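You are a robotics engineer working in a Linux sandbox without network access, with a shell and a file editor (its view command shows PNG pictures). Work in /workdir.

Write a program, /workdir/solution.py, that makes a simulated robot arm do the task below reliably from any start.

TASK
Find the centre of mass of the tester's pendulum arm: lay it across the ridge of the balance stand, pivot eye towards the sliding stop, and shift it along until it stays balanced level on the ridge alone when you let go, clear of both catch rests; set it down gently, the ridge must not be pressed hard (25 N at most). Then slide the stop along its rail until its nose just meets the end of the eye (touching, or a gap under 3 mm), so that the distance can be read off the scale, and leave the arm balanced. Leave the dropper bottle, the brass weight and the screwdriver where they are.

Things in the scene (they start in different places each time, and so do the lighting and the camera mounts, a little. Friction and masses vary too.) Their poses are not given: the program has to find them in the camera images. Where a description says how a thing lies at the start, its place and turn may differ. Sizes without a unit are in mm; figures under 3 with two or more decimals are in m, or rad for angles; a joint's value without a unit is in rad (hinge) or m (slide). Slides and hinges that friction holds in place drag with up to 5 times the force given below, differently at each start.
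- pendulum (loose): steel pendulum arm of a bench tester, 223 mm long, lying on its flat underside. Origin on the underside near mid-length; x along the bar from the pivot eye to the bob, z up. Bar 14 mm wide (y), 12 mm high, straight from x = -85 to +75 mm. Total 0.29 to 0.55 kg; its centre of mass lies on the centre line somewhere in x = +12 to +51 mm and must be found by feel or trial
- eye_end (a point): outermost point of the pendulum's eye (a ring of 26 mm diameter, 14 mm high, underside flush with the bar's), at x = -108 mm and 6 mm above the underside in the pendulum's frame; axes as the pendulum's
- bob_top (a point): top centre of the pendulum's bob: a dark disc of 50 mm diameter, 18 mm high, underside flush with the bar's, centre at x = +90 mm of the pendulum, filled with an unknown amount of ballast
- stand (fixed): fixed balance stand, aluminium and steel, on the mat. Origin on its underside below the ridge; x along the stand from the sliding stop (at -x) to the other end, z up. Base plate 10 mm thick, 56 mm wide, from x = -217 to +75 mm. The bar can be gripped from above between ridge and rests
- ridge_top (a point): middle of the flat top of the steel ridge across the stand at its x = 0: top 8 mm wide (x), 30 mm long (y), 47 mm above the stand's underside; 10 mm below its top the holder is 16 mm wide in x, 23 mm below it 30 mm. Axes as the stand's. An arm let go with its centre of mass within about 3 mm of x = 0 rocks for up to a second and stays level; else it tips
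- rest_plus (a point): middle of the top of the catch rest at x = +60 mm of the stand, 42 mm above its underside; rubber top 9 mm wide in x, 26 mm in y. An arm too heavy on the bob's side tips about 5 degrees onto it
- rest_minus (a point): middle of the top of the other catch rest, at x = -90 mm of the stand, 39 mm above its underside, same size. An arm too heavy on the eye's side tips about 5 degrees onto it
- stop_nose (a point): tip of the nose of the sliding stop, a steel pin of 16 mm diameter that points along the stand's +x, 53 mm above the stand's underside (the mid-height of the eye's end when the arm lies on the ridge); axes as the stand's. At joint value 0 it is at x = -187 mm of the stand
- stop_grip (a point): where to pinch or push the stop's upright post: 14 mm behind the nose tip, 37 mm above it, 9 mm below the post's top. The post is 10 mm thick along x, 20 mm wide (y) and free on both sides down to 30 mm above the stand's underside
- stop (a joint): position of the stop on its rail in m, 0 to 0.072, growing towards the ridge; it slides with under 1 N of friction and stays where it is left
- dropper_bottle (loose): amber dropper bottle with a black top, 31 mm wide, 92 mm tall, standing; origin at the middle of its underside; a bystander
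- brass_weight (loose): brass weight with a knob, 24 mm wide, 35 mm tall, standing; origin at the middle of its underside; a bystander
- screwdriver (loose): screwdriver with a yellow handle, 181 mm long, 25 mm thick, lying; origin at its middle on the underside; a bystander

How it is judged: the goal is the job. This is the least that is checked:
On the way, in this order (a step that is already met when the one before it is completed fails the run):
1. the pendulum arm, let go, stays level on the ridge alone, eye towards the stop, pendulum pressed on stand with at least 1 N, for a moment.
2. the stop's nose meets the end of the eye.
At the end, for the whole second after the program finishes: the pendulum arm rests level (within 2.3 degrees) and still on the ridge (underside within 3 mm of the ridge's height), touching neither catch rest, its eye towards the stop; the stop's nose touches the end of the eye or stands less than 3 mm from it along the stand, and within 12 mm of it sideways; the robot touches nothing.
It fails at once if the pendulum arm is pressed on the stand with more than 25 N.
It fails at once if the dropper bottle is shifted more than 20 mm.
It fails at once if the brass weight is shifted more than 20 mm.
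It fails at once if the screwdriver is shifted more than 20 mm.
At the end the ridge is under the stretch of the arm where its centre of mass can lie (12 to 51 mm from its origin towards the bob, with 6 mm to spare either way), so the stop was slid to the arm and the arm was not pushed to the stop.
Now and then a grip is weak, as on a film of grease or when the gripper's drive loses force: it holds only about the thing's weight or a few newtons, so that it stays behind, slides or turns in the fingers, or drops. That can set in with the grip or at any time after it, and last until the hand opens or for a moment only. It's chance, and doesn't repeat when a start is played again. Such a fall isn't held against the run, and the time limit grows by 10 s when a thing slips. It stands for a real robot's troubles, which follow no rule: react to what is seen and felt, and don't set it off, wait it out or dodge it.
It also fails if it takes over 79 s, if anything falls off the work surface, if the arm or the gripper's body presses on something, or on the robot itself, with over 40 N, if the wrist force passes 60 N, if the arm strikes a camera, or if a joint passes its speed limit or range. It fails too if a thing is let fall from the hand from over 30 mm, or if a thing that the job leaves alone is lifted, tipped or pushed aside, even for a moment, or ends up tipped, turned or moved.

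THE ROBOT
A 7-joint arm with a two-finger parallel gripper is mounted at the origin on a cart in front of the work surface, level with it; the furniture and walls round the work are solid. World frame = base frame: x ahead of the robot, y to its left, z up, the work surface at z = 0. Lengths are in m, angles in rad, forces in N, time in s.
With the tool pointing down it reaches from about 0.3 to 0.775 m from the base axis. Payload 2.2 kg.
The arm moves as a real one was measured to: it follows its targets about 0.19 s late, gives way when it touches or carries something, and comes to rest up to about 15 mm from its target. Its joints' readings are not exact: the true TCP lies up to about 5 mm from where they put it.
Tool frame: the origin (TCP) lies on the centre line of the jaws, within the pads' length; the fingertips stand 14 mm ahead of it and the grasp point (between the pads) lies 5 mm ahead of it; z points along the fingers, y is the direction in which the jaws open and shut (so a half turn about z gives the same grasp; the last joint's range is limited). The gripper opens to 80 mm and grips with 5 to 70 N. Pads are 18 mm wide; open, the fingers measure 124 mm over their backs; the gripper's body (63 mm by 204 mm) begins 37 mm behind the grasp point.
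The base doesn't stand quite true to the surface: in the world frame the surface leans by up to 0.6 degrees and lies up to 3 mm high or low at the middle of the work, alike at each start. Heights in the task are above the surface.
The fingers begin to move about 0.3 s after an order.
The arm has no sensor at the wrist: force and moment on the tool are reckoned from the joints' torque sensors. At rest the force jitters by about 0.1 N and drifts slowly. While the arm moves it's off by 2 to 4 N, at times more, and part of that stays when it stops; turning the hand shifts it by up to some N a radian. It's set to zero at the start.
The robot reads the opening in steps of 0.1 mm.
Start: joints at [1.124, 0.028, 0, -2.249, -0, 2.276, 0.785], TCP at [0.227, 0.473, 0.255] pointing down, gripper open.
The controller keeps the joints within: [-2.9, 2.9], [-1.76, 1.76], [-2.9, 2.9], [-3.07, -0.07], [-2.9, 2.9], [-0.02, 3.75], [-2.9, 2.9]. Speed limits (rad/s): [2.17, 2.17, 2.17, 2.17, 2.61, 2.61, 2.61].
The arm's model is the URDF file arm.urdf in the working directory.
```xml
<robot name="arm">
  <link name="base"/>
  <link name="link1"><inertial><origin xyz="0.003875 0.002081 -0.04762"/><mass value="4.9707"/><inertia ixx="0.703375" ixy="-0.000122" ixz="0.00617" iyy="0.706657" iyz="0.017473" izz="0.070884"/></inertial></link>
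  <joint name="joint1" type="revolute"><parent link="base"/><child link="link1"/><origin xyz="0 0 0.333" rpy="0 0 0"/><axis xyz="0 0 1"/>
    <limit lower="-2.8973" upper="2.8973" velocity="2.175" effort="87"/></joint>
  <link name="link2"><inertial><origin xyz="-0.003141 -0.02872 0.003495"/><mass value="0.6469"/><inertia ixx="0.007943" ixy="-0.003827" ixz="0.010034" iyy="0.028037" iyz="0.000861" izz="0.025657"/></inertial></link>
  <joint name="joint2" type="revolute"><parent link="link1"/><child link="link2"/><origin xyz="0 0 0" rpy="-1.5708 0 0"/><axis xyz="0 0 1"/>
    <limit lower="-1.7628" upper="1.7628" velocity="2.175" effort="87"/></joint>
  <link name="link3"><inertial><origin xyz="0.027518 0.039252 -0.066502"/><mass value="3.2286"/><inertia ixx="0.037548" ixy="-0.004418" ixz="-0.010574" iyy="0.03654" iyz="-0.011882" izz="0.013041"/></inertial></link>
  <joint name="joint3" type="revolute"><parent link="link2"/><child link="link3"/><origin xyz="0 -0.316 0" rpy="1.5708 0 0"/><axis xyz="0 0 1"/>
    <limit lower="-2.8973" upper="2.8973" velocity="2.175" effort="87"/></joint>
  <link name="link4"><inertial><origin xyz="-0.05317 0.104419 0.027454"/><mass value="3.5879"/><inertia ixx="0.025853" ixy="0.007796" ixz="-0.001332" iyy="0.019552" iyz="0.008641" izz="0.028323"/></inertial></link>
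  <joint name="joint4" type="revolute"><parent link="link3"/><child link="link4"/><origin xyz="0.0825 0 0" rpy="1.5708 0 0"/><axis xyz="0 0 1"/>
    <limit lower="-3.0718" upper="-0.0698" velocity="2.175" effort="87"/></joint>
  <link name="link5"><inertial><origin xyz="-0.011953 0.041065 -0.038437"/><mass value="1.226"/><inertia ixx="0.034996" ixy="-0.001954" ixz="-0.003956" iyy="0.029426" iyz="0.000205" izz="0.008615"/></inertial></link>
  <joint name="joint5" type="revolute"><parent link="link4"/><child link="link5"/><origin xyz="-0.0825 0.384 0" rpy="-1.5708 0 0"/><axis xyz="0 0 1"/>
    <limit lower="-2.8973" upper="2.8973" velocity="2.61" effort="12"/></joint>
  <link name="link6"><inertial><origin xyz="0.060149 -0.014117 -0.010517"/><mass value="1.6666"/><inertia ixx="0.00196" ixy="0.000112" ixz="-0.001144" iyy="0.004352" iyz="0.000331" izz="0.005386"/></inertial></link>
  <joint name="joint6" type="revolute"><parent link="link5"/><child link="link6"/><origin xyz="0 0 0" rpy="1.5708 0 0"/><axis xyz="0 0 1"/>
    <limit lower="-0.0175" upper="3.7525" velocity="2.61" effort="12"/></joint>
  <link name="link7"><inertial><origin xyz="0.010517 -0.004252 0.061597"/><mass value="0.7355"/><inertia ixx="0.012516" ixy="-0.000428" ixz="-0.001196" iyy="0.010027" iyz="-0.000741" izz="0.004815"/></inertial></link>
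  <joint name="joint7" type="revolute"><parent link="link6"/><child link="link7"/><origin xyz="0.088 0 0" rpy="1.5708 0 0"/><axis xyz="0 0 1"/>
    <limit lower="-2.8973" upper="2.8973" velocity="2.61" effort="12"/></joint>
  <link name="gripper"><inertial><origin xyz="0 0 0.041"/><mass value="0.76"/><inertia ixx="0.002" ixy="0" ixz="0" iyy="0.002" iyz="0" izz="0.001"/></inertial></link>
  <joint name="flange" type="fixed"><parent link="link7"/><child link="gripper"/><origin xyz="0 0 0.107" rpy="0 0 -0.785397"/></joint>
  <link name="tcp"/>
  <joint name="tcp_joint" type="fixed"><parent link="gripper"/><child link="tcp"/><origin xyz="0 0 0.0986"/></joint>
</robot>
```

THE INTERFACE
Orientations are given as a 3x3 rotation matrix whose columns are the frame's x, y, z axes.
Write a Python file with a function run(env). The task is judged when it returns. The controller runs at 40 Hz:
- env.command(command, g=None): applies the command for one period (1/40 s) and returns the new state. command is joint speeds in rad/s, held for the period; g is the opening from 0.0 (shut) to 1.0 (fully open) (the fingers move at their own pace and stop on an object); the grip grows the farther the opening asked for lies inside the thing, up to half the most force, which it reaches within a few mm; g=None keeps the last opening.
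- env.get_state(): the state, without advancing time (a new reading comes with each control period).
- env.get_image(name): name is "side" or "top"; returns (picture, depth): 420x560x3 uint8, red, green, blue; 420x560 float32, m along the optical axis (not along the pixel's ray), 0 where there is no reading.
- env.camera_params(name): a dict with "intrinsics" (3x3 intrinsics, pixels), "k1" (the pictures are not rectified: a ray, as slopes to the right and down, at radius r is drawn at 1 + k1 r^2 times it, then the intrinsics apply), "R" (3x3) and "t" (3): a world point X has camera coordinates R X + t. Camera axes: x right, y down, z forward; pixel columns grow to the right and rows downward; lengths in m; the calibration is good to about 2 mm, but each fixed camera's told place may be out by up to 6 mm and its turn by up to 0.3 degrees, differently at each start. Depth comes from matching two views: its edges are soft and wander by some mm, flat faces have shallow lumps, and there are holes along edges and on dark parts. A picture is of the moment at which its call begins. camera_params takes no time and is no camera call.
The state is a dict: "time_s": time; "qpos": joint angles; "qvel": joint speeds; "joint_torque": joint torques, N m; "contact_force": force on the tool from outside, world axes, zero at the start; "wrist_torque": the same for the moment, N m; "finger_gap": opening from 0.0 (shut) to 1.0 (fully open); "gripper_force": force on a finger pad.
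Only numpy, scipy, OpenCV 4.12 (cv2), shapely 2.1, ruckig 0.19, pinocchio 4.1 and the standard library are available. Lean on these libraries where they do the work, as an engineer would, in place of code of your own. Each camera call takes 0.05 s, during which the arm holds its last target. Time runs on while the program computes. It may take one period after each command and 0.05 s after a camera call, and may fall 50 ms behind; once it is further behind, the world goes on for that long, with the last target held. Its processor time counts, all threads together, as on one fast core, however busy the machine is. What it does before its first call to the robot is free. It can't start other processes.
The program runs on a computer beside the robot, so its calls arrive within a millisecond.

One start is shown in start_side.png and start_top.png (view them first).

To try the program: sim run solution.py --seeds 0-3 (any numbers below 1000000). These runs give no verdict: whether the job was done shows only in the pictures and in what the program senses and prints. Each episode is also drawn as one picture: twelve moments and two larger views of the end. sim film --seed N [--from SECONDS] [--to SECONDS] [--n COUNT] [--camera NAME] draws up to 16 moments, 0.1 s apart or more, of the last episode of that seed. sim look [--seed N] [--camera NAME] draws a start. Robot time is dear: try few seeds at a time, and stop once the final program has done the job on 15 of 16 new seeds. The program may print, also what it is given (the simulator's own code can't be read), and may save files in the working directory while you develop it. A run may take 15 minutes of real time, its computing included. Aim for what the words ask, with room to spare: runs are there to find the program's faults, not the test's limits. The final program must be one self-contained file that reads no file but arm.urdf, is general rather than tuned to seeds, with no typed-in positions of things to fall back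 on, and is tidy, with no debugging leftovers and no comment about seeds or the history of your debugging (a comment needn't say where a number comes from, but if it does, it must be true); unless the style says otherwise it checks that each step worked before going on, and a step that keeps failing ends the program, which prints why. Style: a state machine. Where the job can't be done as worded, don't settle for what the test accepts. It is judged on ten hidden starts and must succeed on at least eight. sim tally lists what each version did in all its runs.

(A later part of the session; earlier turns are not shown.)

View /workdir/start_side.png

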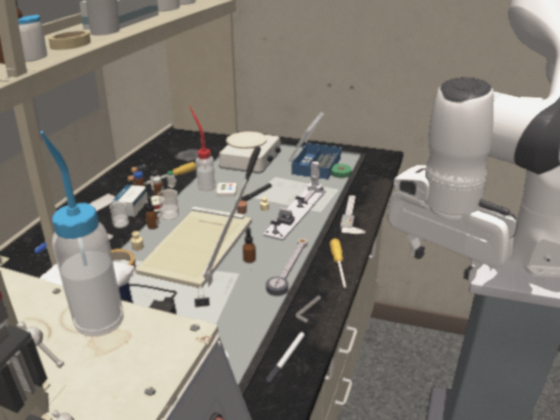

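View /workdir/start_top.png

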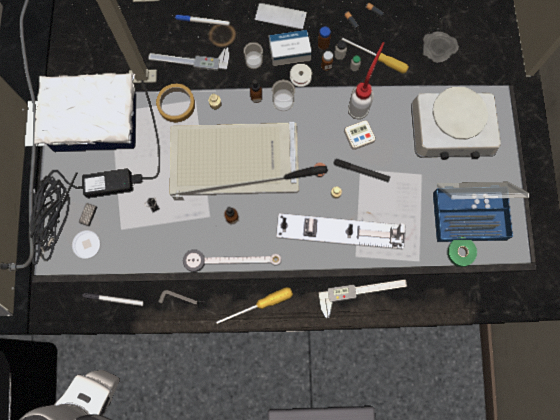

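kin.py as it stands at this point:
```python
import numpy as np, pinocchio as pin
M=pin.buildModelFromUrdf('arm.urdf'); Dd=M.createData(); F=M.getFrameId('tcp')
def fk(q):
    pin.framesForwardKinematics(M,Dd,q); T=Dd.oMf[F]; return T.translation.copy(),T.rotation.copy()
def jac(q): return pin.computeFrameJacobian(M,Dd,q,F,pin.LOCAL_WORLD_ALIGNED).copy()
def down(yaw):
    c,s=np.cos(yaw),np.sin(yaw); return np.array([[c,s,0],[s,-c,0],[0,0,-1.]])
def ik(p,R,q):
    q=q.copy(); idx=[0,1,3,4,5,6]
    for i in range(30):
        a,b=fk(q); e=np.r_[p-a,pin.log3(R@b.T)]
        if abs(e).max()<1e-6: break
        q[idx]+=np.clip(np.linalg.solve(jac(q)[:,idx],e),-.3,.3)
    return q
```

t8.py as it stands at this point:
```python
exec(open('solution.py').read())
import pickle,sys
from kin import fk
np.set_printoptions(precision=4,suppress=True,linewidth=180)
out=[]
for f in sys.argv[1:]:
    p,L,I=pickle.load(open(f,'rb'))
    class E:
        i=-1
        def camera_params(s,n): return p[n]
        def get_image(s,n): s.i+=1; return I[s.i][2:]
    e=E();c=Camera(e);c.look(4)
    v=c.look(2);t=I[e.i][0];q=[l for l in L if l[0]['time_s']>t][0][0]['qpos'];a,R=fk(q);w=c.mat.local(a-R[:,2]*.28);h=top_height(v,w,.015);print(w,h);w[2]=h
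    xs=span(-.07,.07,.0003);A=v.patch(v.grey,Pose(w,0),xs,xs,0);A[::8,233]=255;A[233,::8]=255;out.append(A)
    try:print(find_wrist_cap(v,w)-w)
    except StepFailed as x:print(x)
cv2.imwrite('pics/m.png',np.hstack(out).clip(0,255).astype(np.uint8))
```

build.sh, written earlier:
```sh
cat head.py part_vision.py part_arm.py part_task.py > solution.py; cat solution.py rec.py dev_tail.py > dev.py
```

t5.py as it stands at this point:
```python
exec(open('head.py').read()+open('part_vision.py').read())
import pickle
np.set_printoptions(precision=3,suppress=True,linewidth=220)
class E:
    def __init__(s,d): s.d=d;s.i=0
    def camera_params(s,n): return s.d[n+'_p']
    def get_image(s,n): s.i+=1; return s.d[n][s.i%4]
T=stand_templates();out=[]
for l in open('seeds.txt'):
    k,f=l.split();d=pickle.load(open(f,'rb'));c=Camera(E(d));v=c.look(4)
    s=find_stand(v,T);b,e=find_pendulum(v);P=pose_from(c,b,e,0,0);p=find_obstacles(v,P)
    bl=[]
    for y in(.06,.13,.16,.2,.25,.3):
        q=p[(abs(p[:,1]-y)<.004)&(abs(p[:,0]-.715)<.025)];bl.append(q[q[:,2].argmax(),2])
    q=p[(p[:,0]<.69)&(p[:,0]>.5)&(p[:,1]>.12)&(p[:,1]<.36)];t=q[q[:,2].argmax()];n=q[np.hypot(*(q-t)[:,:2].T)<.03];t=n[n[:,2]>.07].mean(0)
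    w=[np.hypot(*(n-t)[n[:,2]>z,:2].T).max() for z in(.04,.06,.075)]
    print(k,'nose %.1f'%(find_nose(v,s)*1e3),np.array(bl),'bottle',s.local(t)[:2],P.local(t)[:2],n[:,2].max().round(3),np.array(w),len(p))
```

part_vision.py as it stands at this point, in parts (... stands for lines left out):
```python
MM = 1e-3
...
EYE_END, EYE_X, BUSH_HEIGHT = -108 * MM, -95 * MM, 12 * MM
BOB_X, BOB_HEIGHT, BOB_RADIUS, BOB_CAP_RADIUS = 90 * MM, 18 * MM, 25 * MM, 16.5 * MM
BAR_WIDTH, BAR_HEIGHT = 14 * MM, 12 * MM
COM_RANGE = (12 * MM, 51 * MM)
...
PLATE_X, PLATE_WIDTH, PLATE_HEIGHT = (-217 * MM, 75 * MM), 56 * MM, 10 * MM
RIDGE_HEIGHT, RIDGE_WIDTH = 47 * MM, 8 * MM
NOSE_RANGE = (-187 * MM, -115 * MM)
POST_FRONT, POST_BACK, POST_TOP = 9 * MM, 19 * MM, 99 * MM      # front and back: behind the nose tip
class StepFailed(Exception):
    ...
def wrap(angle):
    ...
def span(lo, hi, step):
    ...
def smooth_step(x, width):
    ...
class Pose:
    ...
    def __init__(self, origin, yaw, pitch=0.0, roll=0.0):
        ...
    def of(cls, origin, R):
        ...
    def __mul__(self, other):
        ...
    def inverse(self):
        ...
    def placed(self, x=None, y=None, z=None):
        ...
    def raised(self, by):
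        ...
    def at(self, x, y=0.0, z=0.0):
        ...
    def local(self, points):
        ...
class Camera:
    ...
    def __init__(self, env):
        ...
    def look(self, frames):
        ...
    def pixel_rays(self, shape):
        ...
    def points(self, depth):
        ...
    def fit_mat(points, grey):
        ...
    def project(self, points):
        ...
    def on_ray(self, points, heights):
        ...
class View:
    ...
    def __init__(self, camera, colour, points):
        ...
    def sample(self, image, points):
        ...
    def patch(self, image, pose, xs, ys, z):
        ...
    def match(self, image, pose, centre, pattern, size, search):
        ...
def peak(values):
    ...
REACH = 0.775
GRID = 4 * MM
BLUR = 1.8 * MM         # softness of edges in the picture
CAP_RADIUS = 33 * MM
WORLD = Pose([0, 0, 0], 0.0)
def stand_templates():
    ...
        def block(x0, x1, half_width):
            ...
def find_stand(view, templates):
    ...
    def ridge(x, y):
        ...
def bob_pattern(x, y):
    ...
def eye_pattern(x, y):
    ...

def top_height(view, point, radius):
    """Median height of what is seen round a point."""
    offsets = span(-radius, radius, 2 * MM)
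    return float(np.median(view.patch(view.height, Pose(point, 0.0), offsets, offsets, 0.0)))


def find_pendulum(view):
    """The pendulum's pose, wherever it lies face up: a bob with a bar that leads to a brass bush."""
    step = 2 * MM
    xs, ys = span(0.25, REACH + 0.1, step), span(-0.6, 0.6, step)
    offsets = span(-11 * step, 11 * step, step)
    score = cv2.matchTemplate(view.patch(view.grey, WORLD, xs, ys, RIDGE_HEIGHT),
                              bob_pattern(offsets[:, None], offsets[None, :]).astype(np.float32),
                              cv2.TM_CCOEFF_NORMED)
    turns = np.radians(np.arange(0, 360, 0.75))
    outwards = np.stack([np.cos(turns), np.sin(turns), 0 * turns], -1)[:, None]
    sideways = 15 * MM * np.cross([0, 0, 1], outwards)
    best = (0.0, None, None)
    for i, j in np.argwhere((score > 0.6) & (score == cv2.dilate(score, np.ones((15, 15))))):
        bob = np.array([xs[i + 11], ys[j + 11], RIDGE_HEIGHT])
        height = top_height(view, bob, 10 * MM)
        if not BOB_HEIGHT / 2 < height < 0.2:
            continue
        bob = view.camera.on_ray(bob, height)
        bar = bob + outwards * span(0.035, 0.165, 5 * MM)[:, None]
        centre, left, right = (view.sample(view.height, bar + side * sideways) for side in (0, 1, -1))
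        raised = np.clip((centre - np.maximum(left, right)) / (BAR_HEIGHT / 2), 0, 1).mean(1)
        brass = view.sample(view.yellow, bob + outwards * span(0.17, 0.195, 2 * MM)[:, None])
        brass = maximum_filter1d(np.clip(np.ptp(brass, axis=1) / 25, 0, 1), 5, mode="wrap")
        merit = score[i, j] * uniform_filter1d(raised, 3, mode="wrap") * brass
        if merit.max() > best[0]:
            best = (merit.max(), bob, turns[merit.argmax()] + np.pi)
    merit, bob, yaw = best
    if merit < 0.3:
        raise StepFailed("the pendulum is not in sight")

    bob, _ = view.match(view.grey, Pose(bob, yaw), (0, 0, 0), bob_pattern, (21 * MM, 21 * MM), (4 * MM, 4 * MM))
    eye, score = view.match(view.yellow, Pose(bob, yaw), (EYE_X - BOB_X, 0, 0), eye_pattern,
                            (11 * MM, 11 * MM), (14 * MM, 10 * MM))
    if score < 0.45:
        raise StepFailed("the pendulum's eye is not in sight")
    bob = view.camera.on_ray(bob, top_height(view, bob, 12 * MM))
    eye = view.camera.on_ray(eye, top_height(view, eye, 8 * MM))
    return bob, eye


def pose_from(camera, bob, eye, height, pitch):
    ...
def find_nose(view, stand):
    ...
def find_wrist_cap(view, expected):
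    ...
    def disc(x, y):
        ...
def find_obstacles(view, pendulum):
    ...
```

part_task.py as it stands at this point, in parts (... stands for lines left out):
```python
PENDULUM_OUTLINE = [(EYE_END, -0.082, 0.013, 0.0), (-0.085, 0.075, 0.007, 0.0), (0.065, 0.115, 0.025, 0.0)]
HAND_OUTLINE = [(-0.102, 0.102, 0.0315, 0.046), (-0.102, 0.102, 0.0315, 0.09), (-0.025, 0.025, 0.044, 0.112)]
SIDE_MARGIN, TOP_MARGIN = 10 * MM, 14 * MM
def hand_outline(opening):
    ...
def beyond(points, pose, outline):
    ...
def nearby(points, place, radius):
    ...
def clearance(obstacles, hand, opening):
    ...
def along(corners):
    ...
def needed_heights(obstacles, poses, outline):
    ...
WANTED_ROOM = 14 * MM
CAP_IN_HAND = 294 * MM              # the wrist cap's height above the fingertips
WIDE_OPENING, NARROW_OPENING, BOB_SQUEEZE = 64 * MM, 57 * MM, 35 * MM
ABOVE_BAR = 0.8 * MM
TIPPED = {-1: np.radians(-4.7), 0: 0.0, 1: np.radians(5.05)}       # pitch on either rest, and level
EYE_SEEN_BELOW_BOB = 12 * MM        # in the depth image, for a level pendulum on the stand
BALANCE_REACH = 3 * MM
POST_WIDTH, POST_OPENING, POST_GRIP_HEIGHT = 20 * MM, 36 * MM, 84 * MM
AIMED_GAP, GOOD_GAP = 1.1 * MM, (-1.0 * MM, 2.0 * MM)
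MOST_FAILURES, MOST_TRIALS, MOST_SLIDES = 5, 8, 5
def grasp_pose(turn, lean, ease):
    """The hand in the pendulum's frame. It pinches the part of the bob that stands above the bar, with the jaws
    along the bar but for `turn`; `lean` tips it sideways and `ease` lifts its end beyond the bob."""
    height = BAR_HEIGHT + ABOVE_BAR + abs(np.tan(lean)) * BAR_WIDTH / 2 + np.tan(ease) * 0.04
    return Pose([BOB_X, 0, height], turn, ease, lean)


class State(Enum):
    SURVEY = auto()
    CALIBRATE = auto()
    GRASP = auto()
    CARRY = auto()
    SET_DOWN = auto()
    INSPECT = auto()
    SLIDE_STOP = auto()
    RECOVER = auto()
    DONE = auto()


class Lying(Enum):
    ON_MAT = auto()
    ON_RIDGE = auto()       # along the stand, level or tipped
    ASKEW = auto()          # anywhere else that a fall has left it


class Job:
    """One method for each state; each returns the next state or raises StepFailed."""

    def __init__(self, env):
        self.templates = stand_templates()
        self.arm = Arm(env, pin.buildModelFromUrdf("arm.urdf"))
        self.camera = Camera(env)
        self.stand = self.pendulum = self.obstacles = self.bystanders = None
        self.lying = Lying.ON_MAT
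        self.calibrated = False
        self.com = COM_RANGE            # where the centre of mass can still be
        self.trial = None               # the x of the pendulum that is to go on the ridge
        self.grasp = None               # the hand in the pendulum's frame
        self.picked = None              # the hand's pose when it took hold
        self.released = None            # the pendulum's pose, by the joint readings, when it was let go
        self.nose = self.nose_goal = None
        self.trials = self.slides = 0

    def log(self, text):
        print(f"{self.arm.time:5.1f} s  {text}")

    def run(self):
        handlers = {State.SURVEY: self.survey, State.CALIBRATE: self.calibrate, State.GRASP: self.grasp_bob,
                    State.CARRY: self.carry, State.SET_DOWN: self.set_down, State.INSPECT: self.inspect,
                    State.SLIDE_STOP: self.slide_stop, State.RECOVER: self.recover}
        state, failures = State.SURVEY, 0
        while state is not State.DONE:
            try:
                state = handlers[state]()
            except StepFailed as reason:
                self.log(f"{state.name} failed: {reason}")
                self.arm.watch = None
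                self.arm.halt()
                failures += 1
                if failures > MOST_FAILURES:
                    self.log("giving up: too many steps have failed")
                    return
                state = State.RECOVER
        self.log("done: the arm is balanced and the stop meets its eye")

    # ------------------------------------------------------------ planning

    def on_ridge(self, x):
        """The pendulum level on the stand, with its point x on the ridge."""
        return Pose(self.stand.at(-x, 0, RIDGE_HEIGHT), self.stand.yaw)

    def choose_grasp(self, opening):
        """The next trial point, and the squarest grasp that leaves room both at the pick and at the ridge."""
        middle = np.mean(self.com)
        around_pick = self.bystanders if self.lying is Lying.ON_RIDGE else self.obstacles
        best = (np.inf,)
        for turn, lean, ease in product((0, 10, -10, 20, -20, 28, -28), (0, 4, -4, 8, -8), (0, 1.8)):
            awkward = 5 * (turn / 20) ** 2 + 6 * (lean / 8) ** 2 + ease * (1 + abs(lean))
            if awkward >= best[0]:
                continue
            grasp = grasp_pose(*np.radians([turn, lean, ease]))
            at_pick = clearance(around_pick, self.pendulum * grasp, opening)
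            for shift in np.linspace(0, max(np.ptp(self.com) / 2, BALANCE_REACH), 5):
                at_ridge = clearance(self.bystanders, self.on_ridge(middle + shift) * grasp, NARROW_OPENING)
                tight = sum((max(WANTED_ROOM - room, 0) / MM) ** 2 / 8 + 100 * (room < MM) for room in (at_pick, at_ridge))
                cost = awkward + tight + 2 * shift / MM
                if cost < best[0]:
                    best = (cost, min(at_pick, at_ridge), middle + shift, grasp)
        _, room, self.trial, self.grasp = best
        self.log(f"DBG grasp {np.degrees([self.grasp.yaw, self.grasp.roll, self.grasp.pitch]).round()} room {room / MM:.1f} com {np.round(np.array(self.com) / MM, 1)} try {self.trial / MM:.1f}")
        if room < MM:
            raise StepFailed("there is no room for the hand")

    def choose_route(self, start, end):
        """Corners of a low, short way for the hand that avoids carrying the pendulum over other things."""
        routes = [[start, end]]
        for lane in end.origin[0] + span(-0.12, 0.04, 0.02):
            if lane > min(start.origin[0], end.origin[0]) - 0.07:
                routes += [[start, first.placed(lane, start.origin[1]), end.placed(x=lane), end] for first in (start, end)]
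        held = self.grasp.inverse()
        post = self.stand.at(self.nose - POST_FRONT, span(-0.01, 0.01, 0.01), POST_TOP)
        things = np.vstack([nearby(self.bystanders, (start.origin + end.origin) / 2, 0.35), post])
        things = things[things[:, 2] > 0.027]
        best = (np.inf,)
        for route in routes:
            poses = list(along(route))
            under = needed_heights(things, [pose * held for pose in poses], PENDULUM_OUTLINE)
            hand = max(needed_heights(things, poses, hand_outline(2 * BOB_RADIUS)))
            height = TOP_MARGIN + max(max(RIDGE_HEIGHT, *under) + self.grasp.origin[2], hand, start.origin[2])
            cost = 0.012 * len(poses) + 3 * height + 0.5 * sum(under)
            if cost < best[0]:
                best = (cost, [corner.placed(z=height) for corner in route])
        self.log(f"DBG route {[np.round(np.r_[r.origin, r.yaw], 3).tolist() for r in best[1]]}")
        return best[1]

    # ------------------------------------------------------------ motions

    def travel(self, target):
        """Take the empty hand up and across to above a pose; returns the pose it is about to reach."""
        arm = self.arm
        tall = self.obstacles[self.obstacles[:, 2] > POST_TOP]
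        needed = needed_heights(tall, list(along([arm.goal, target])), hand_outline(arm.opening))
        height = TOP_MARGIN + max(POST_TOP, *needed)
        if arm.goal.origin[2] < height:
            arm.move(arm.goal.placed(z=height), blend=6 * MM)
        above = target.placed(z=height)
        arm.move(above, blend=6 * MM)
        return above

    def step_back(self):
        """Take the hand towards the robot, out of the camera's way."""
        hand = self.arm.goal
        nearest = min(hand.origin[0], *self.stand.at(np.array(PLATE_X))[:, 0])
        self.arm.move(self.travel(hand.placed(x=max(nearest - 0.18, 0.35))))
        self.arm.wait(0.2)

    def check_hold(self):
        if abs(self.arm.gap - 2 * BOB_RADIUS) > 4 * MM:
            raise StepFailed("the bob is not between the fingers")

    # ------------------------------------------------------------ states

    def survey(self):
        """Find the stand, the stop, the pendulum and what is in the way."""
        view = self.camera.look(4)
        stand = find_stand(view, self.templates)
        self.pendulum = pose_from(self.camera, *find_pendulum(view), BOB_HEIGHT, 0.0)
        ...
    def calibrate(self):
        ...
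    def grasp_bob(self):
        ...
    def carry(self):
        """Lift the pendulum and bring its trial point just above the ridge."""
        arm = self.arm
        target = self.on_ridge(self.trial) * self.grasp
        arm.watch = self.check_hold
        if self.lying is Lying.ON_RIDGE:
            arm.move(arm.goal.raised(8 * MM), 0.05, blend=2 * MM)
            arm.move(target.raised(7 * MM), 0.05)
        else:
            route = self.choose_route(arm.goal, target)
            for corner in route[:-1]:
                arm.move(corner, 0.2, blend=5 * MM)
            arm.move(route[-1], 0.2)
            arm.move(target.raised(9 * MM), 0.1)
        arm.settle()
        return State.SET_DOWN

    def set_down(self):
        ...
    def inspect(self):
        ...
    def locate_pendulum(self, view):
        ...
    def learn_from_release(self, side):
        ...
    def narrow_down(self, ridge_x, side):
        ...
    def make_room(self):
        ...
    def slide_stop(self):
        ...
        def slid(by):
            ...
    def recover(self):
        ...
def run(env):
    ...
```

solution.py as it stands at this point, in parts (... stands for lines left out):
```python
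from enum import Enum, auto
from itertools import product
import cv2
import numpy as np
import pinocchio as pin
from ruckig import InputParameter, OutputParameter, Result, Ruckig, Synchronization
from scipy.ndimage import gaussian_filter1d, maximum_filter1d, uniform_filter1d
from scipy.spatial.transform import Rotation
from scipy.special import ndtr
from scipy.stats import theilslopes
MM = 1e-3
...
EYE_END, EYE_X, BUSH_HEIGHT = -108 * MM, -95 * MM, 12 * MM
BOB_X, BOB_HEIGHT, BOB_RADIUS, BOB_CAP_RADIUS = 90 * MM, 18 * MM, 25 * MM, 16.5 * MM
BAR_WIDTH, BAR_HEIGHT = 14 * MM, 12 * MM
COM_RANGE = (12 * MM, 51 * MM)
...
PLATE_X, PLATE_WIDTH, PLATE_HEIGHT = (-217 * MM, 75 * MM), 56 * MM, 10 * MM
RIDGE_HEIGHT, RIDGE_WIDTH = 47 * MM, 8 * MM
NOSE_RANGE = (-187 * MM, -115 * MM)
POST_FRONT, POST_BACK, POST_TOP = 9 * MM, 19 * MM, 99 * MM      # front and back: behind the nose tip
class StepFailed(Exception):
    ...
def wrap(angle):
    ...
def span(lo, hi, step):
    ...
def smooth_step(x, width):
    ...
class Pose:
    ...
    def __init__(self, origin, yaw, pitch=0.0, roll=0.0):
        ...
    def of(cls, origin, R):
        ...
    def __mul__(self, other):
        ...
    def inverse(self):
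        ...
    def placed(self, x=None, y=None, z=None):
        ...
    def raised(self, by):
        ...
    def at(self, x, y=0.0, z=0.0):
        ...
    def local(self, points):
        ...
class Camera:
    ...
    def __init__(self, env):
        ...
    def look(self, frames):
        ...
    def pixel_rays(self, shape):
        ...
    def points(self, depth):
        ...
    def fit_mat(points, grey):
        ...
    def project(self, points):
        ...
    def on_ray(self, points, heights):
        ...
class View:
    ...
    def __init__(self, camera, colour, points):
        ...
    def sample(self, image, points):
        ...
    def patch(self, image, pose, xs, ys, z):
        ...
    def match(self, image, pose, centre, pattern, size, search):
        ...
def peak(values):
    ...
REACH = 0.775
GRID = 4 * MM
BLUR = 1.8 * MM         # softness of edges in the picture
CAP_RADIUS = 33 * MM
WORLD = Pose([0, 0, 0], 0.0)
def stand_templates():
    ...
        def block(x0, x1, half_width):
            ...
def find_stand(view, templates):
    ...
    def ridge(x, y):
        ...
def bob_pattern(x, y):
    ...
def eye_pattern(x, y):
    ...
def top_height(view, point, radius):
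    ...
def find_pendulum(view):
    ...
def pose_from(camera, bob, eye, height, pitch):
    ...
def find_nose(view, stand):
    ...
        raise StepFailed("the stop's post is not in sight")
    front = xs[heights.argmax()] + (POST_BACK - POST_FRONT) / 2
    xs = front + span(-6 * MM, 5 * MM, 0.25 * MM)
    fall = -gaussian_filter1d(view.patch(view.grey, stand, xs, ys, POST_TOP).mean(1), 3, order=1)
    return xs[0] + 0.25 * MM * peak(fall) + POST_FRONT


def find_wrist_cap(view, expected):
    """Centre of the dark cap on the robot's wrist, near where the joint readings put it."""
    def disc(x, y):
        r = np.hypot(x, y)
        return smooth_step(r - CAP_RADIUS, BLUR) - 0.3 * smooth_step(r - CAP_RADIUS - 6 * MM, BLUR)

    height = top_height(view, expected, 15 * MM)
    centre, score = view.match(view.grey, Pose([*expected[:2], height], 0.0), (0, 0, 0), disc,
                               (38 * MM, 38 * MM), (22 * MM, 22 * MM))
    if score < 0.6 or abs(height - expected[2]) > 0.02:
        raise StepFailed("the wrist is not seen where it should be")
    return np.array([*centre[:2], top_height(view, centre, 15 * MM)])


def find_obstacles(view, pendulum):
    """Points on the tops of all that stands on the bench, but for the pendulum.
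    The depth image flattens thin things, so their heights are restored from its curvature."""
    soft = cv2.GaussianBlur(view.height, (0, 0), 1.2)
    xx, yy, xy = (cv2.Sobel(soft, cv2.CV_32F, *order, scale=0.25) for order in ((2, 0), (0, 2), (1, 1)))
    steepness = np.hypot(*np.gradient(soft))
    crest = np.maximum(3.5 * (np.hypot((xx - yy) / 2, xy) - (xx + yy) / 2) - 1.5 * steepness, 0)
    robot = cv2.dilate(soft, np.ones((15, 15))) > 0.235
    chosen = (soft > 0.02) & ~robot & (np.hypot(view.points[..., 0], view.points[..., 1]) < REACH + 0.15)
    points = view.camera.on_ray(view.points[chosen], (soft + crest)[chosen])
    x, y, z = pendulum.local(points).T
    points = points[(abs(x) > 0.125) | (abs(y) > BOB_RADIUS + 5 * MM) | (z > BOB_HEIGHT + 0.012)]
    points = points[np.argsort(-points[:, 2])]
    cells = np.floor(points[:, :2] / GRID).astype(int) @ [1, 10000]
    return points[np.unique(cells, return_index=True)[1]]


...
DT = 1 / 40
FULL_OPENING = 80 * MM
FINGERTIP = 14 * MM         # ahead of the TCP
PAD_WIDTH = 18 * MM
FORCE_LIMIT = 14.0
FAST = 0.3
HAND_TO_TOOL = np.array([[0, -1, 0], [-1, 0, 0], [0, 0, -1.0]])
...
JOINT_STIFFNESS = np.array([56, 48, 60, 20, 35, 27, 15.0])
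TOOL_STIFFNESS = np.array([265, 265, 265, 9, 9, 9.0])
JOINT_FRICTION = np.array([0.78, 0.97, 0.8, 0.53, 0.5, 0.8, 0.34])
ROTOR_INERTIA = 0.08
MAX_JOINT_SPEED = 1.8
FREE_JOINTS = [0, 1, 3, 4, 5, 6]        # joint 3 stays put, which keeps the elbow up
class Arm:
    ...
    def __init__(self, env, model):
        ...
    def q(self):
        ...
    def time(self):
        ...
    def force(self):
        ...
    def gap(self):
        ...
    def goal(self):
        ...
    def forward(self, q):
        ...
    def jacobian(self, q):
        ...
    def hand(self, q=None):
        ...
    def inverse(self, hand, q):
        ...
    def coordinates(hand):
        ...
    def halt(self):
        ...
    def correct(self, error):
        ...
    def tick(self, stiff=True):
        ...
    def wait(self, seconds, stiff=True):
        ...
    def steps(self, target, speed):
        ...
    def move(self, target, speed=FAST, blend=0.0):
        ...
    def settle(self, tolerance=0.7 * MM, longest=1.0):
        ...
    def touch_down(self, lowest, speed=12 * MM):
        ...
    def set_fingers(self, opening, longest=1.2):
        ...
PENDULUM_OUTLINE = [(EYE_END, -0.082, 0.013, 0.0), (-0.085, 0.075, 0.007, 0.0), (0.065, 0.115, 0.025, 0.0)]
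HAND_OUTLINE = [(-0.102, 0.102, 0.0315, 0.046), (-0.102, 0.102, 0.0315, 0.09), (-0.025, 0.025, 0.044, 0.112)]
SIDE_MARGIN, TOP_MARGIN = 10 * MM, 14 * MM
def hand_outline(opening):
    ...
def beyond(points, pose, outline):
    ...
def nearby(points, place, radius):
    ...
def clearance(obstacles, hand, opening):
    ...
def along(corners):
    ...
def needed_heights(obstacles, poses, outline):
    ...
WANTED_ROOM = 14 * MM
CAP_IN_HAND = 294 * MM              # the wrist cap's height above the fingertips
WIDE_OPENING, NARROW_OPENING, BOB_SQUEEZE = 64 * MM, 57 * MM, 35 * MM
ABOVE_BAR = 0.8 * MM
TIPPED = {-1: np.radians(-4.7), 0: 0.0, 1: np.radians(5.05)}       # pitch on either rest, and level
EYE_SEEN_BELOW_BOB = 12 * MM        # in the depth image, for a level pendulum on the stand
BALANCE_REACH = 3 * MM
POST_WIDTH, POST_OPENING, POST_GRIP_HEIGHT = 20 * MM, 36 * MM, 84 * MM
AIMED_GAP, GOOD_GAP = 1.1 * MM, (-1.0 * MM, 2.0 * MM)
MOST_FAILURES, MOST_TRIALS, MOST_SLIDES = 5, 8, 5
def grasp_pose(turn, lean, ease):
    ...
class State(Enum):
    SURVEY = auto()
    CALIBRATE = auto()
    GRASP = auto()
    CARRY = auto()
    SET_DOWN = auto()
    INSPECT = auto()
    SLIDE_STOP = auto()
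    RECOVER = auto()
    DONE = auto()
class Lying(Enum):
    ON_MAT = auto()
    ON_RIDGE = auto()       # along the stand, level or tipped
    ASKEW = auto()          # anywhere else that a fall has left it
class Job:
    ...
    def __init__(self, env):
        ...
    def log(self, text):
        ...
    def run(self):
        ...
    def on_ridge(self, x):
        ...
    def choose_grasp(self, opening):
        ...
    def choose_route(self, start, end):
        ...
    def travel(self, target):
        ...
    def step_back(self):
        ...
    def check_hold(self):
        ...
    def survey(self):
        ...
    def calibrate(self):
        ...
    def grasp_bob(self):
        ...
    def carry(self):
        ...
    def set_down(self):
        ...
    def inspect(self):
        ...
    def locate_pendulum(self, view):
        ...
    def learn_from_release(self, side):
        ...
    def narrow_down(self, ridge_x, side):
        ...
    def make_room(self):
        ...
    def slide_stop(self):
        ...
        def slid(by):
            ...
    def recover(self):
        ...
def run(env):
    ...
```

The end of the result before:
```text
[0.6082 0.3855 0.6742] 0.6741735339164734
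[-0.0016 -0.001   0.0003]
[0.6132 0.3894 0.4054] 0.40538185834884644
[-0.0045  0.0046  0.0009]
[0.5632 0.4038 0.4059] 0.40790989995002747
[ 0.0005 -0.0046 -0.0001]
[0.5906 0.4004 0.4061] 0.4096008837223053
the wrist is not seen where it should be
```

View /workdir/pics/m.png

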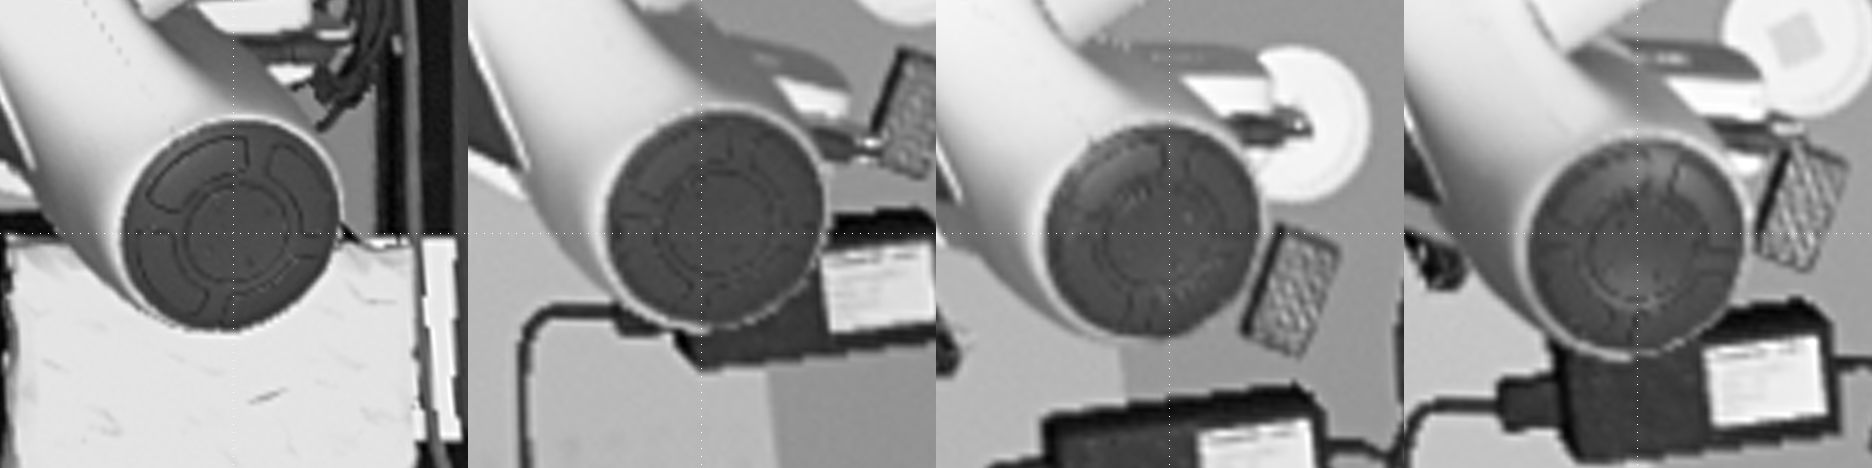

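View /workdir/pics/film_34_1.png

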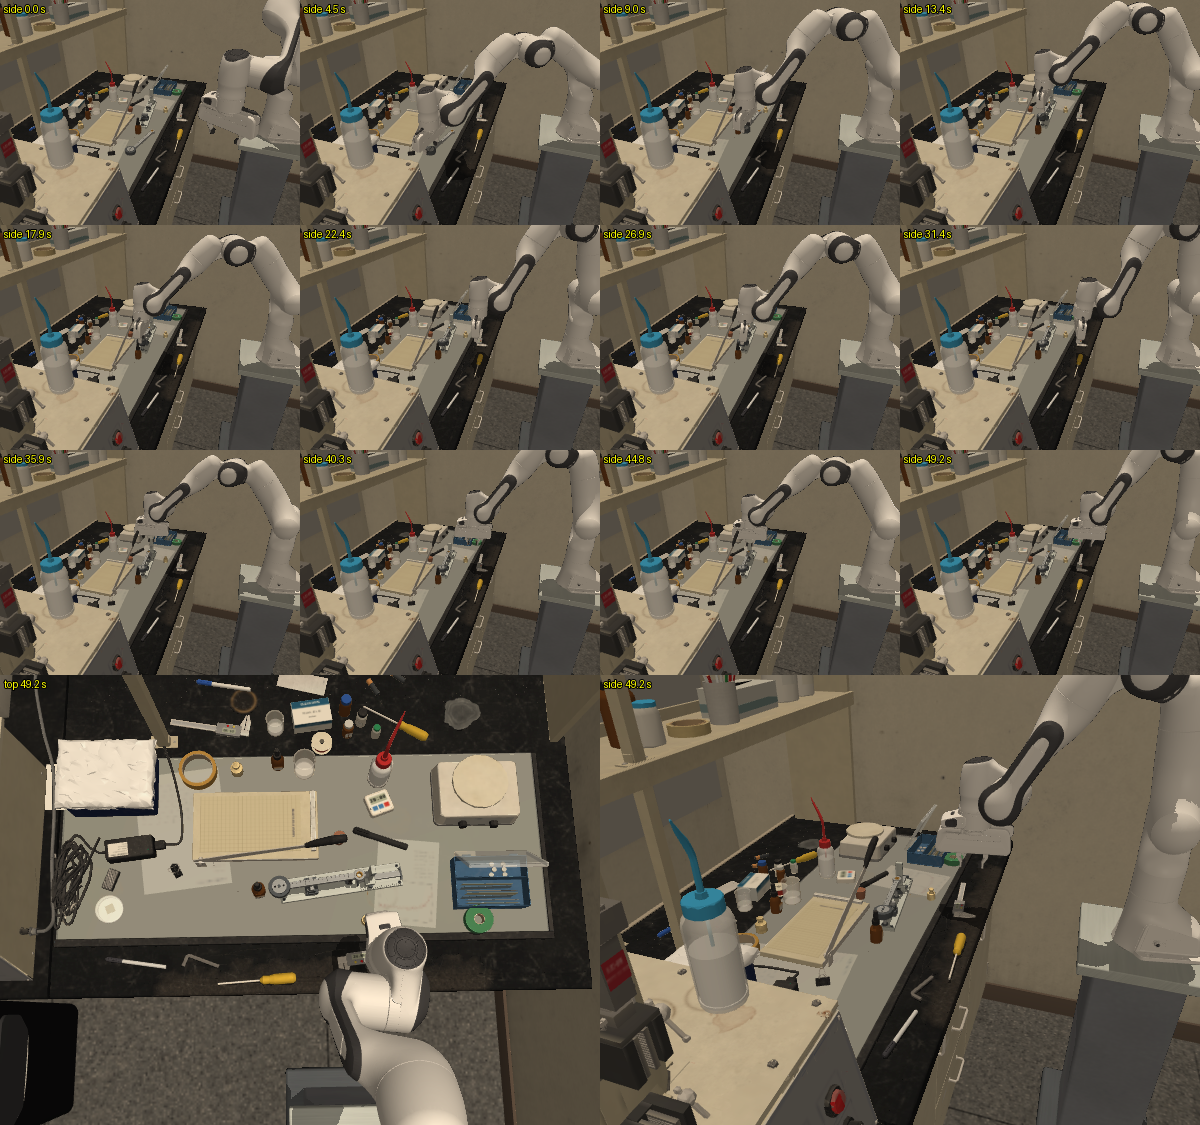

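```bash
cd /workdir; python - <<'E'
s=open('part_vision.py').read()
a=s.index("def find_wrist_cap");b=s.index("def find_obstacles")
s=s[:a]+'''def find_wrist_cap(view, expected):
    """Centre of the dark cap on the robot's wrist: the circle, near where the joint readings put it,
    round which the picture grows lighter outwards."""
    step, search, size = 0.5 * MM, 22 * MM, CAP_RADIUS + 3 * MM
    plane = Pose([*expected[:2], top_height(view, expected, 15 * MM)], 0.0)
    offsets = span(-size - search, size + search, step)
    slopes = np.array(np.gradient(view.patch(view.grey, plane, offsets, offsets, 0.0)))
    slopes /= np.hypot(*slopes) + 3.0
    spokes = np.array(np.meshgrid(span(-size, size, step), span(-size, size, step), indexing="ij"))
    ring = np.exp(-((np.hypot(*spokes) - CAP_RADIUS) / (1.5 * MM)) ** 2)
    score = sum(cv2.matchTemplate(slope, (spoke * ring / (CAP_RADIUS * ring.sum())).astype(np.float32), cv2.TM_CCORR)
                for slope, spoke in zip(slopes, spokes))
    i, j = np.unravel_index(score.argmax(), score.shape)
    if score[i, j] < 0.3 or abs(plane.origin[2] - expected[2]) > 0.02:
        raise StepFailed("the wrist is not seen where it should be")
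    centre = plane.at(i * step - search, j * step - search)
    find_wrist_cap.score = score[i, j]
    return view.camera.on_ray(centre, top_height(view, centre, 15 * MM))


'''+s[b:]
open('part_vision.py','w').write(s)
E
sh build.sh
cat > t8.py <<'E'
exec(open('solution.py').read())
import pickle,sys,itertools
from kin import fk
np.set_printoptions(precision=1,suppress=True,linewidth=180)
for f in sys.argv[1:]:
    p,L,I=pickle.load(open(f,'rb'));I=[x for x in I if x[1]=='top'];print(f)
    class E:
        i=-1
        def camera_params(s,n): return p[n]
        def get_image(s,n): s.i+=1; return I[s.i][2:]
    e=E();c=Camera(e)
    for t,g in itertools.groupby([x[0] for x in I]):
        v=c.look(len(list(g)))
        if t==0:continue
        q=([l for l in L if l[0]['time_s']>t]+[L[-1]])[0][0]['qpos'];a,R=fk(q);w=c.mat.local(a-R[:,2]*.28)
        try:print(' ',w*1e3,(find_wrist_cap(v,w)-w)*1e3,find_wrist_cap.score,R[2,2].round(3))
        except StepFailed as x:print(x)
E
python t8.py data/r_*.pkl data/e2*.pkl
```

```text
data/r_242043.pkl
  [608.2 385.5 674.2] [-1.1 -0.1  0.2] 0.33834472 -1.0
  [387.8 114.4 410.1] [ 0.5 -1.5  0.8] 0.5944074 -0.997
  [408.  100.1 410.5] [-0.5 -1.5  0.6] 0.62651944 -1.0
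  [387.7 109.  410. ] [-0.  -1.5  0.6] 0.5729626 -0.997
data/r_455121.pkl
  [613.2 389.4 405.4] [-5.8  3.2  1.3] 0.4125711 -1.0
  [456.9 159.1 410.5] [-4.   5.   0.7] 0.73683 -1.0
  [458.8 153.4 411.3] [-4.1  5.   1.1] 0.7219372 -0.999
  [418.9 157.8 408.4] [-3.5  5.   1.7] 0.5818889 -0.99
  [456.7 -38.8 411.7] [-4.6  6.2  1.1] 0.62654334 -1.0
  [456.8 -37.1 411.6] [-4.6  6.2  0.7] 0.62865746 -1.0
data/r_468501.pkl
  [563.2 403.8 405.9] [-1.1 -5.6  2.4] 0.580024 -1.0
  [438.7 134.5 408.1] [-0.  -4.5  5.3] 0.7257875 -1.0
  [419.5 137.4 405.8] [-0.  -4.5  5.6] 0.6401137 -0.997
  [400.3 125.  403. ] [ 0.5 -4.5  4.5] 0.57889926 -0.99
  [436.8 -70.7 406.1] [-0.5 -3.1  6.3] 0.65618706 -1.0
  [437.  -69.2 406.1] [-0.5 -3.   6.4] 0.6604061 -1.0
data/r_549692.pkl
  [590.6 400.4 406.1] [ 3.3 -0.2  2.5] 0.43200976 -1.0
  [591.  399.8 405. ] [ 3.7 -0.3  2.6] 0.42218894 -1.0
  [590.8 399.9 404.9] [ 3.7 -0.3  2.2] 0.41443342 -1.0
  [590.9 399.8 405. ] [3.8 0.3 2.4] 0.41541937 -1.0
  [590.9 399.8 404.9] [ 3.2 -0.3  2.7] 0.41830546 -1.0
  [590.8 399.9 404.9] [ 3.3 -0.2  2.4] 0.4211823 -1.0
data/e2_455121.pkl
  [599.1 333.9 298.3] [-4.6  3.9  1.4] 0.6865568 -1.0
  [598.1 334.8 415.7] [-4.6  3.9  0.9] 0.69085 -1.0
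  [643.5 111.1 416.3] [-5.2  5.5 -0.4] 0.6767715 -1.0
```

```bash
cd /workdir; python - <<'E'
s=open('part_vision.py').read()
s=s.replace("score[i, j] < 0.3 or abs(plane","score[i, j] < 0.22 or abs(plane").replace("    find_wrist_cap.score = score[i, j]\n","")
s=s.replace('''    eye, score = view.match(view.yellow, Pose(bob, yaw), (EYE_X - BOB_X, 0, 0), eye_pattern,
                            (11 * MM, 11 * MM), (14 * MM, 10 * MM))
    if score < 0.45:
        raise StepFailed("the pendulum's eye is not in sight")
''','''    eye = find_eye(view, Pose(Pose(bob, yaw).at(-BOB_X, 0, -BUSH_HEIGHT), yaw))
''').replace('''def find_pendulum(view):''','''def find_eye(view, pendulum):
    """Centre of the eye's bush, near where a pose of the pendulum puts it."""
    eye, score = view.match(view.yellow, pendulum, (EYE_X, 0, BUSH_HEIGHT), eye_pattern, (11 * MM, 11 * MM), (14 * MM, 10 * MM))
    if score < 0.45:
        raise StepFailed("the pendulum's eye is not in sight")
    return eye


def find_pendulum(view):''')
open('part_vision.py','w').write(s)
s=open('part_task.py').read()
s=s.replace('''            route = self.choose_route(arm.goal, target)
            for corner in route[:-1]:
''','''            route = self.choose_route(arm.goal, target)
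            arm.move(route[0], 0.15)
            self.check_lifted()
            for corner in route[1:-1]:
''').replace('''    # ------------------------------------------------------------ states
''','''    def check_lifted(self):
        """The eye must have come up with the hand. As the jaws centre the bob, it also shows the readings' error."""
        self.arm.wait(0.4)
        view = self.camera.look(2)
        self.arm.tick()
        held = self.arm.hand() * self.grasp.inverse()
        eye = find_eye(view, held)
        sag = eye[2] - top_height(view, eye, 8 * MM)
        self.log(f"DBG lifted eye {np.round(held.local(eye) / MM, 1)} sag {sag / MM:.1f}")
        if sag > 0.02:
            raise StepFailed("the pendulum hangs down in the fingers")
        self.arm.correct(held.R[:, 0] * (held.local(eye)[0] - EYE_X))

    # ------------------------------------------------------------ states
''')
open('part_task.py','w').write(s)
E
sed -i 's/e0+.0012/e0+.0028/' dev_tail.py; sh build.sh; sim run dev.py --seeds 2,4,5,8
```

```text
seed 2: ran (48.83 s, 0.33 s of it while the program computed)
  peaks (forces smoothed over 0.04 s; joint_speed as a share of its limit): {'wrist_N': 6.21, 'joint_speed': 0.6}
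  printed:
      2.5 s  DBG cap [ 3.3 -0.2  2.5]
      2.5 s  DBG grasp [0. 0. 0.] room 27.8 com [12. 51.] try 31.5
      4.9 s  DBG touch 3.8
      6.7 s  DBG grip 48.1 35.0 [ 0.6  0.4 -0.2]
      6.7 s  DBG route [[0.591, 0.399, 0.074, 1.489], [0.608, 0.143, 0.074, 1.448]]
      8.2 s  DBG lifted eye [-92.3   0.5  12. ] sag 10.7
     12.0 s  DBG down [ 0.2 -0.3  0.4] gap 48.1
     14.5 s  DBG bob [60.5 -0.4 62.1] eye [-125.9   -2.7   60.1] pitch -3.1 dz 1.7
     14.5 s  DBG learn [ 0.4  0.  -0.4]
     14.5 s  with x = 30.7 mm on the ridge it tips towards the bob
     14.5 s  DBG grasp [0. 0. 0.] room 23.3 com [33.7 51. ] try 42.4
     18.2 s  DBG grip 48.0 35.0 [0.3 0.1 0.1]
     20.1 s  DBG down [0.2 0.9 0.2] gap 48.0
     22.6 s  DBG bob [46.   0.9 69.8] eye [-139.3    0.2   43.3] pitch 4.5 dz 0.4
     22.6 s  DBG learn [-0.2  0.  -0.2]
     22.6 s  with x = 42.2 mm on the ridge it tips towards the eye
     22.6 s  DBG grasp [0. 0. 0.] room 27.8 com [33.7 39.2] try 36.4
     26.1 s  DBG grip 48.0 35.0 [0.3 0.1 0.1]
     28.4 s  DBG down [0.4 0.3 0.4] gap 48.0
     30.9 s  DBG bob [54.6  0.3 66.1] eye [-131.9   -1.4   52.9] pitch 0.4 dz 1.1
     30.9 s  DBG learn [ 0.6  0.  -0.4]
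     30.9 s  balanced with x = 35.4 mm on the ridge; the nose is 38.5 mm from the eye
     30.9 s  DBG nose -181.89 eye -143.35 -0.2
     30.9 s  DBG post room [50, 50]
     35.8 s  DBG post 19.6 35.0 [-0.4 -0.4  0.1]
     38.0 s  DBG slid 37.32 of 37.44 -> -144.57 F [-1.4 -1.8  2.1]
     40.4 s  DBG bob [54.4  0.4 66.5] eye [-131.9   -0.9   53.8] pitch 0.2 dz 1.5
     40.4 s  balanced with x = 35.5 mm on the ridge; the nose is 1.3 mm from the eye
     40.4 s  DBG nose -144.79 eye -143.52 0.2
     40.4 s  done: the arm is balanced and the stop meets its eye
     40.4 s  DBG post room [50, 50]
     43.6 s  DBG post 19.6 35.0 [-0.4 -0.2  0.2]
     44.9 s  DBG slid 3.78 of 4.07 -> -141.01 F [-1.4 -2.9  4. ]
     47.2 s  DBG bob [58.6  0.7 63.5] eye [-127.7   -1.4   61.5] pitch -3.1 dz 2.9
    PROBE seen gap 1.27 true gap 0.36, seen when touching 0.57 side -1
    end 47.25
    data/r_549692.pkl
seed 4: ran (34.39 s, 0.44 s of it while the program computed)
  peaks (forces smoothed over 0.04 s; joint_speed as a share of its limit): {'wrist_N': 6.18, 'joint_speed': 0.6}
  printed:
      2.7 s  DBG cap [-4.3  0.3 -5.8]
      2.7 s  DBG grasp [0. 0. 0.] room 11.8 com [12. 51.] try 31.5
      5.3 s  DBG touch 3.8
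      7.1 s  DBG grip 48.3 35.0 [ 0.6  0.5 -0.5]
      7.1 s  DBG route [[0.611, 0.324, 0.121, 1.894], [0.532, 0.324, 0.121, 1.44], [0.532, 0.09, 0.121, 1.44], [0.592, 0.09, 0.121, 1.44]]
      8.8 s  DBG lifted eye [-91.9   0.1  12. ] sag 17.8
     14.0 s  DBG down [-0.  -0.5 -1.2] gap 48.1
     16.5 s  DBG bob [58.1 -0.2 67.4] eye [-128.8   -1.1   51.3] pitch 1.3 dz 2.4
     16.5 s  DBG learn [-0.4  0.   1.2]
     16.5 s  balanced with x = 31.9 mm on the ridge; the nose is 41.2 mm from the eye
     16.5 s  DBG nose -181.08 eye -139.90 0.4
     16.5 s  DBG post room [28, 50]
     21.3 s  DBG post 19.6 35.0 [-2.6 -0.   0.3]
     23.6 s  DBG slid 40.01 of 40.08 -> -141.07 F [-0.3 -2.1  2.4]
     25.9 s  DBG bob [58.1 -0.2 67.7] eye [-128.5   -0.7   53.5] pitch 0.7 dz 2.7
     25.9 s  balanced with x = 31.9 mm on the ridge; the nose is 1.7 mm from the eye
     25.9 s  DBG nose -141.56 eye -139.91 0.4
     25.9 s  done: the arm is balanced and the stop meets its eye
     25.9 s  DBG post room [50, 50]
     29.2 s  DBG post 19.6 35.0 [-2.5 -0.1  0.2]
     30.5 s  DBG slid 4.28 of 4.46 -> -137.29 F [-0.9 -3.5  1.2]
     32.8 s  DBG bob [60.7 -0.2 66.3] eye [-126.2   -0.8   53.6] pitch 0.2 dz 1.3
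    PROBE seen gap 1.66 true gap 1.69, seen when touching 0.11 side 0
    end 32.8333
    data/r_749326.pkl
seed 5: ran (49.19 s, 0.37 s of it while the program computed)
  peaks (forces smoothed over 0.04 s; joint_speed as a share of its limit): {'wrist_N': 12.63, 'joint_speed': 0.58}
  printed:
      2.8 s  DBG cap [-1.7 -2.1 -1.5]
      2.8 s  DBG grasp [0. 0. 0.] room 12.4 com [12. 51.] try 31.5
      5.3 s  DBG touch 3.2
      7.0 s  DBG grip 48.1 35.0 [ 0.6  0.4 -0.2]
      7.0 s  DBG route [[0.65, 0.309, 0.074, 1.22], [0.615, 0.309, 0.074, 1.22], [0.615, 0.073, 0.074, 1.504], [0.635, 0.073, 0.074, 1.504]]
      7.4 s  CARRY failed: the bob is not between the fingers
     10.5 s  DBG bob [299.2  -1.1  19.6] eye [123.1  51.7   9.1] pitch -0.5 dz -45.4
     10.5 s  the pendulum is not on the ridge
     10.5 s  DBG grasp [0. 0. 0.] room 11.1 com [12. 51.] try 31.5
     14.5 s  DBG touch -0.1
     16.2 s  DBG grip 48.3 35.0 [ 0.6 -0.  -0.5]
     16.2 s  DBG route [[0.653, 0.314, 0.074, 1.208], [0.635, 0.073, 0.074, 1.504]]
     17.7 s  DBG lifted eye [-93.    0.1  12. ] sag 14.1
     21.5 s  DBG down [ 0.  -0.5 -0.4] gap 48.3
     23.9 s  DBG bob [61.8 -0.9 60.4] eye [-125.7   -4.3   56.4] pitch -2.5 dz 0.2
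     23.9 s  DBG learn [1.8 0.  0.4]
     23.9 s  with x = 29.5 mm on the ridge it tips towards the bob
     23.9 s  DBG grasp [0. 0. 0.] room 18.1 com [32.5 51. ] try 41.8
     27.5 s  DBG grip 48.1 35.0 [ 0.3 -0.1  0.1]
     29.4 s  DBG down [-0.6  0.6  0.4] gap 48.1
     31.8 s  DBG bob [47.8  0.4 64.3] eye [-139.2   -0.3   51.7] pitch 0.2 dz -0.7
     31.8 s  DBG learn [ 0.2  0.  -0.4]
     31.8 s  balanced with x = 42.2 mm on the ridge; the nose is 35.5 mm from the eye
     31.8 s  DBG nose -185.74 eye -150.21 1.4
     31.8 s  DBG post room [14, 48]
     36.4 s  DBG post 19.6 35.0 [-2.6 -0.1  0.4]
     38.5 s  DBG slid 34.58 of 34.42 -> -151.15 F [-1.1 -3.3  1. ]
     40.9 s  DBG bob [47.8  0.6 64.8] eye [-138.7    0.3   53.8] pitch -0.3 dz -0.2
     40.9 s  balanced with x = 42.2 mm on the ridge; the nose is 1.3 mm from the eye
     40.9 s  DBG nose -151.51 eye -150.20 1.6
     40.9 s  done: the arm is balanced and the stop meets its eye
     40.9 s  DBG post room [48, 50]
     44.1 s  DBG post 19.6 35.0 [-2.7 -0.2  0.2]
     45.3 s  DBG slid 3.73 of 4.11 -> -147.78 F [-2.7 -4.   1.1]
     47.7 s  DBG bob [49.5  0.5 64.2] eye [-136.7    0.3   55.5] pitch -1.0 dz -0.8
    PROBE seen gap 1.31 true gap 2.01, seen when touching -0.68 side 0
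    end 47.6917
    data/r_584949.pkl
seed 8: ran (49.54 s, 0.39 s of it while the program computed)
  peaks (forces smoothed over 0.04 s; joint_speed as a share of its limit): {'wrist_N': 5.48, 'joint_speed': 0.62}
  printed:
      2.8 s  DBG cap [-0.6 -3.1  0.1]
      2.8 s  DBG grasp [ 0. -8.  0.] room 12.8 com [12. 51.] try 31.5
      5.6 s  DBG touch 3.1
      7.4 s  DBG grip 48.1 35.0 [ 0.7  0.3 -0.2]
      7.4 s  DBG route [[0.653, 0.305, 0.075, 1.175], [0.614, 0.305, 0.075, 1.175], [0.614, 0.098, 0.075, 1.656], [0.654, 0.098, 0.075, 1.656]]
      8.9 s  DBG lifted eye [-94.4   0.3  12. ] sag 11.6
     12.8 s  DBG down [ 0.3 -0.4  0.2] gap 48.1
     15.2 s  DBG bob [61.9 -1.2 62.3] eye [-125.1   -3.2   62.3] pitch -3.7 dz 2.0
     15.2 s  DBG learn [ 1.5  0.  -0.2]
     15.2 s  with x = 29.5 mm on the ridge it tips towards the bob
     15.2 s  DBG grasp [ 0. -8.  0.] room 7.0 com [32.5 51. ] try 41.8
     18.9 s  DBG grip 47.9 35.0 [ 0.3 -0.   0.1]
     20.8 s  DBG down [-0.5  1.   0.3] gap 47.9
     23.2 s  DBG bob [46.1  1.  70.8] eye [-139.2    0.4   45.2] pitch 4.2 dz 1.4
     23.2 s  DBG learn [-0.1  0.  -0.3]
     23.2 s  with x = 42.2 mm on the ridge it tips towards the eye
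     23.2 s  DBG grasp [ 0. -8.  0.] room 12.8 com [32.5 39.2] try 35.9
     26.7 s  DBG grip 47.8 35.0 [0.3 0.1 0.1]
     29.0 s  DBG down [0.3 0.7 0.3] gap 47.8
     31.4 s  DBG bob [54.7  1.6 67.8] eye [-132.3   -0.3   53.8] pitch 0.6 dz 2.8
     31.4 s  DBG learn [ 0.1  0.  -0.3]
     31.4 s  balanced with x = 35.5 mm on the ridge; the nose is 34.8 mm from the eye
     31.4 s  DBG nose -178.29 eye -143.48 0.9
     31.4 s  DBG post room [50, 50]
     36.4 s  DBG post 19.6 35.0 [-1.5  0.2 -0. ]
     38.6 s  DBG slid 33.68 of 33.71 -> -144.61 F [ 2.7 -3.8 -0.2]
     41.0 s  DBG bob [54.7  1.5 67.5] eye [-132.2   -0.3   54.1] pitch 0.4 dz 2.5
     41.0 s  balanced with x = 35.5 mm on the ridge; the nose is 1.9 mm from the eye
     41.0 s  DBG nose -145.35 eye -143.46 0.9
     41.0 s  done: the arm is balanced and the stop meets its eye
     41.0 s  DBG post room [50, 50]
     44.3 s  DBG post 19.6 35.0 [-1.7 -0.1  0.2]
     45.6 s  DBG slid 4.22 of 4.68 -> -141.13 F [ 0.8 -4.4  0.9]
     48.0 s  DBG bob [57.1  1.7 67.1] eye [-130.    -0.1   54.8] pitch 0.1 dz 2.1
    PROBE seen gap 1.88 true gap 1.80, seen when touching 0.32 side 0
    end 48.0417
    data/r_875729.pkl
seed 2 drawn, picture: /workdir/pics/film_38_2.png
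seed 4 drawn, picture: /workdir/pics/film_38_4.png
seed 5 drawn, picture: /workdir/pics/film_38_5.png
seed 8 drawn, picture: /workdir/pics/film_38_8.png
4 run
```

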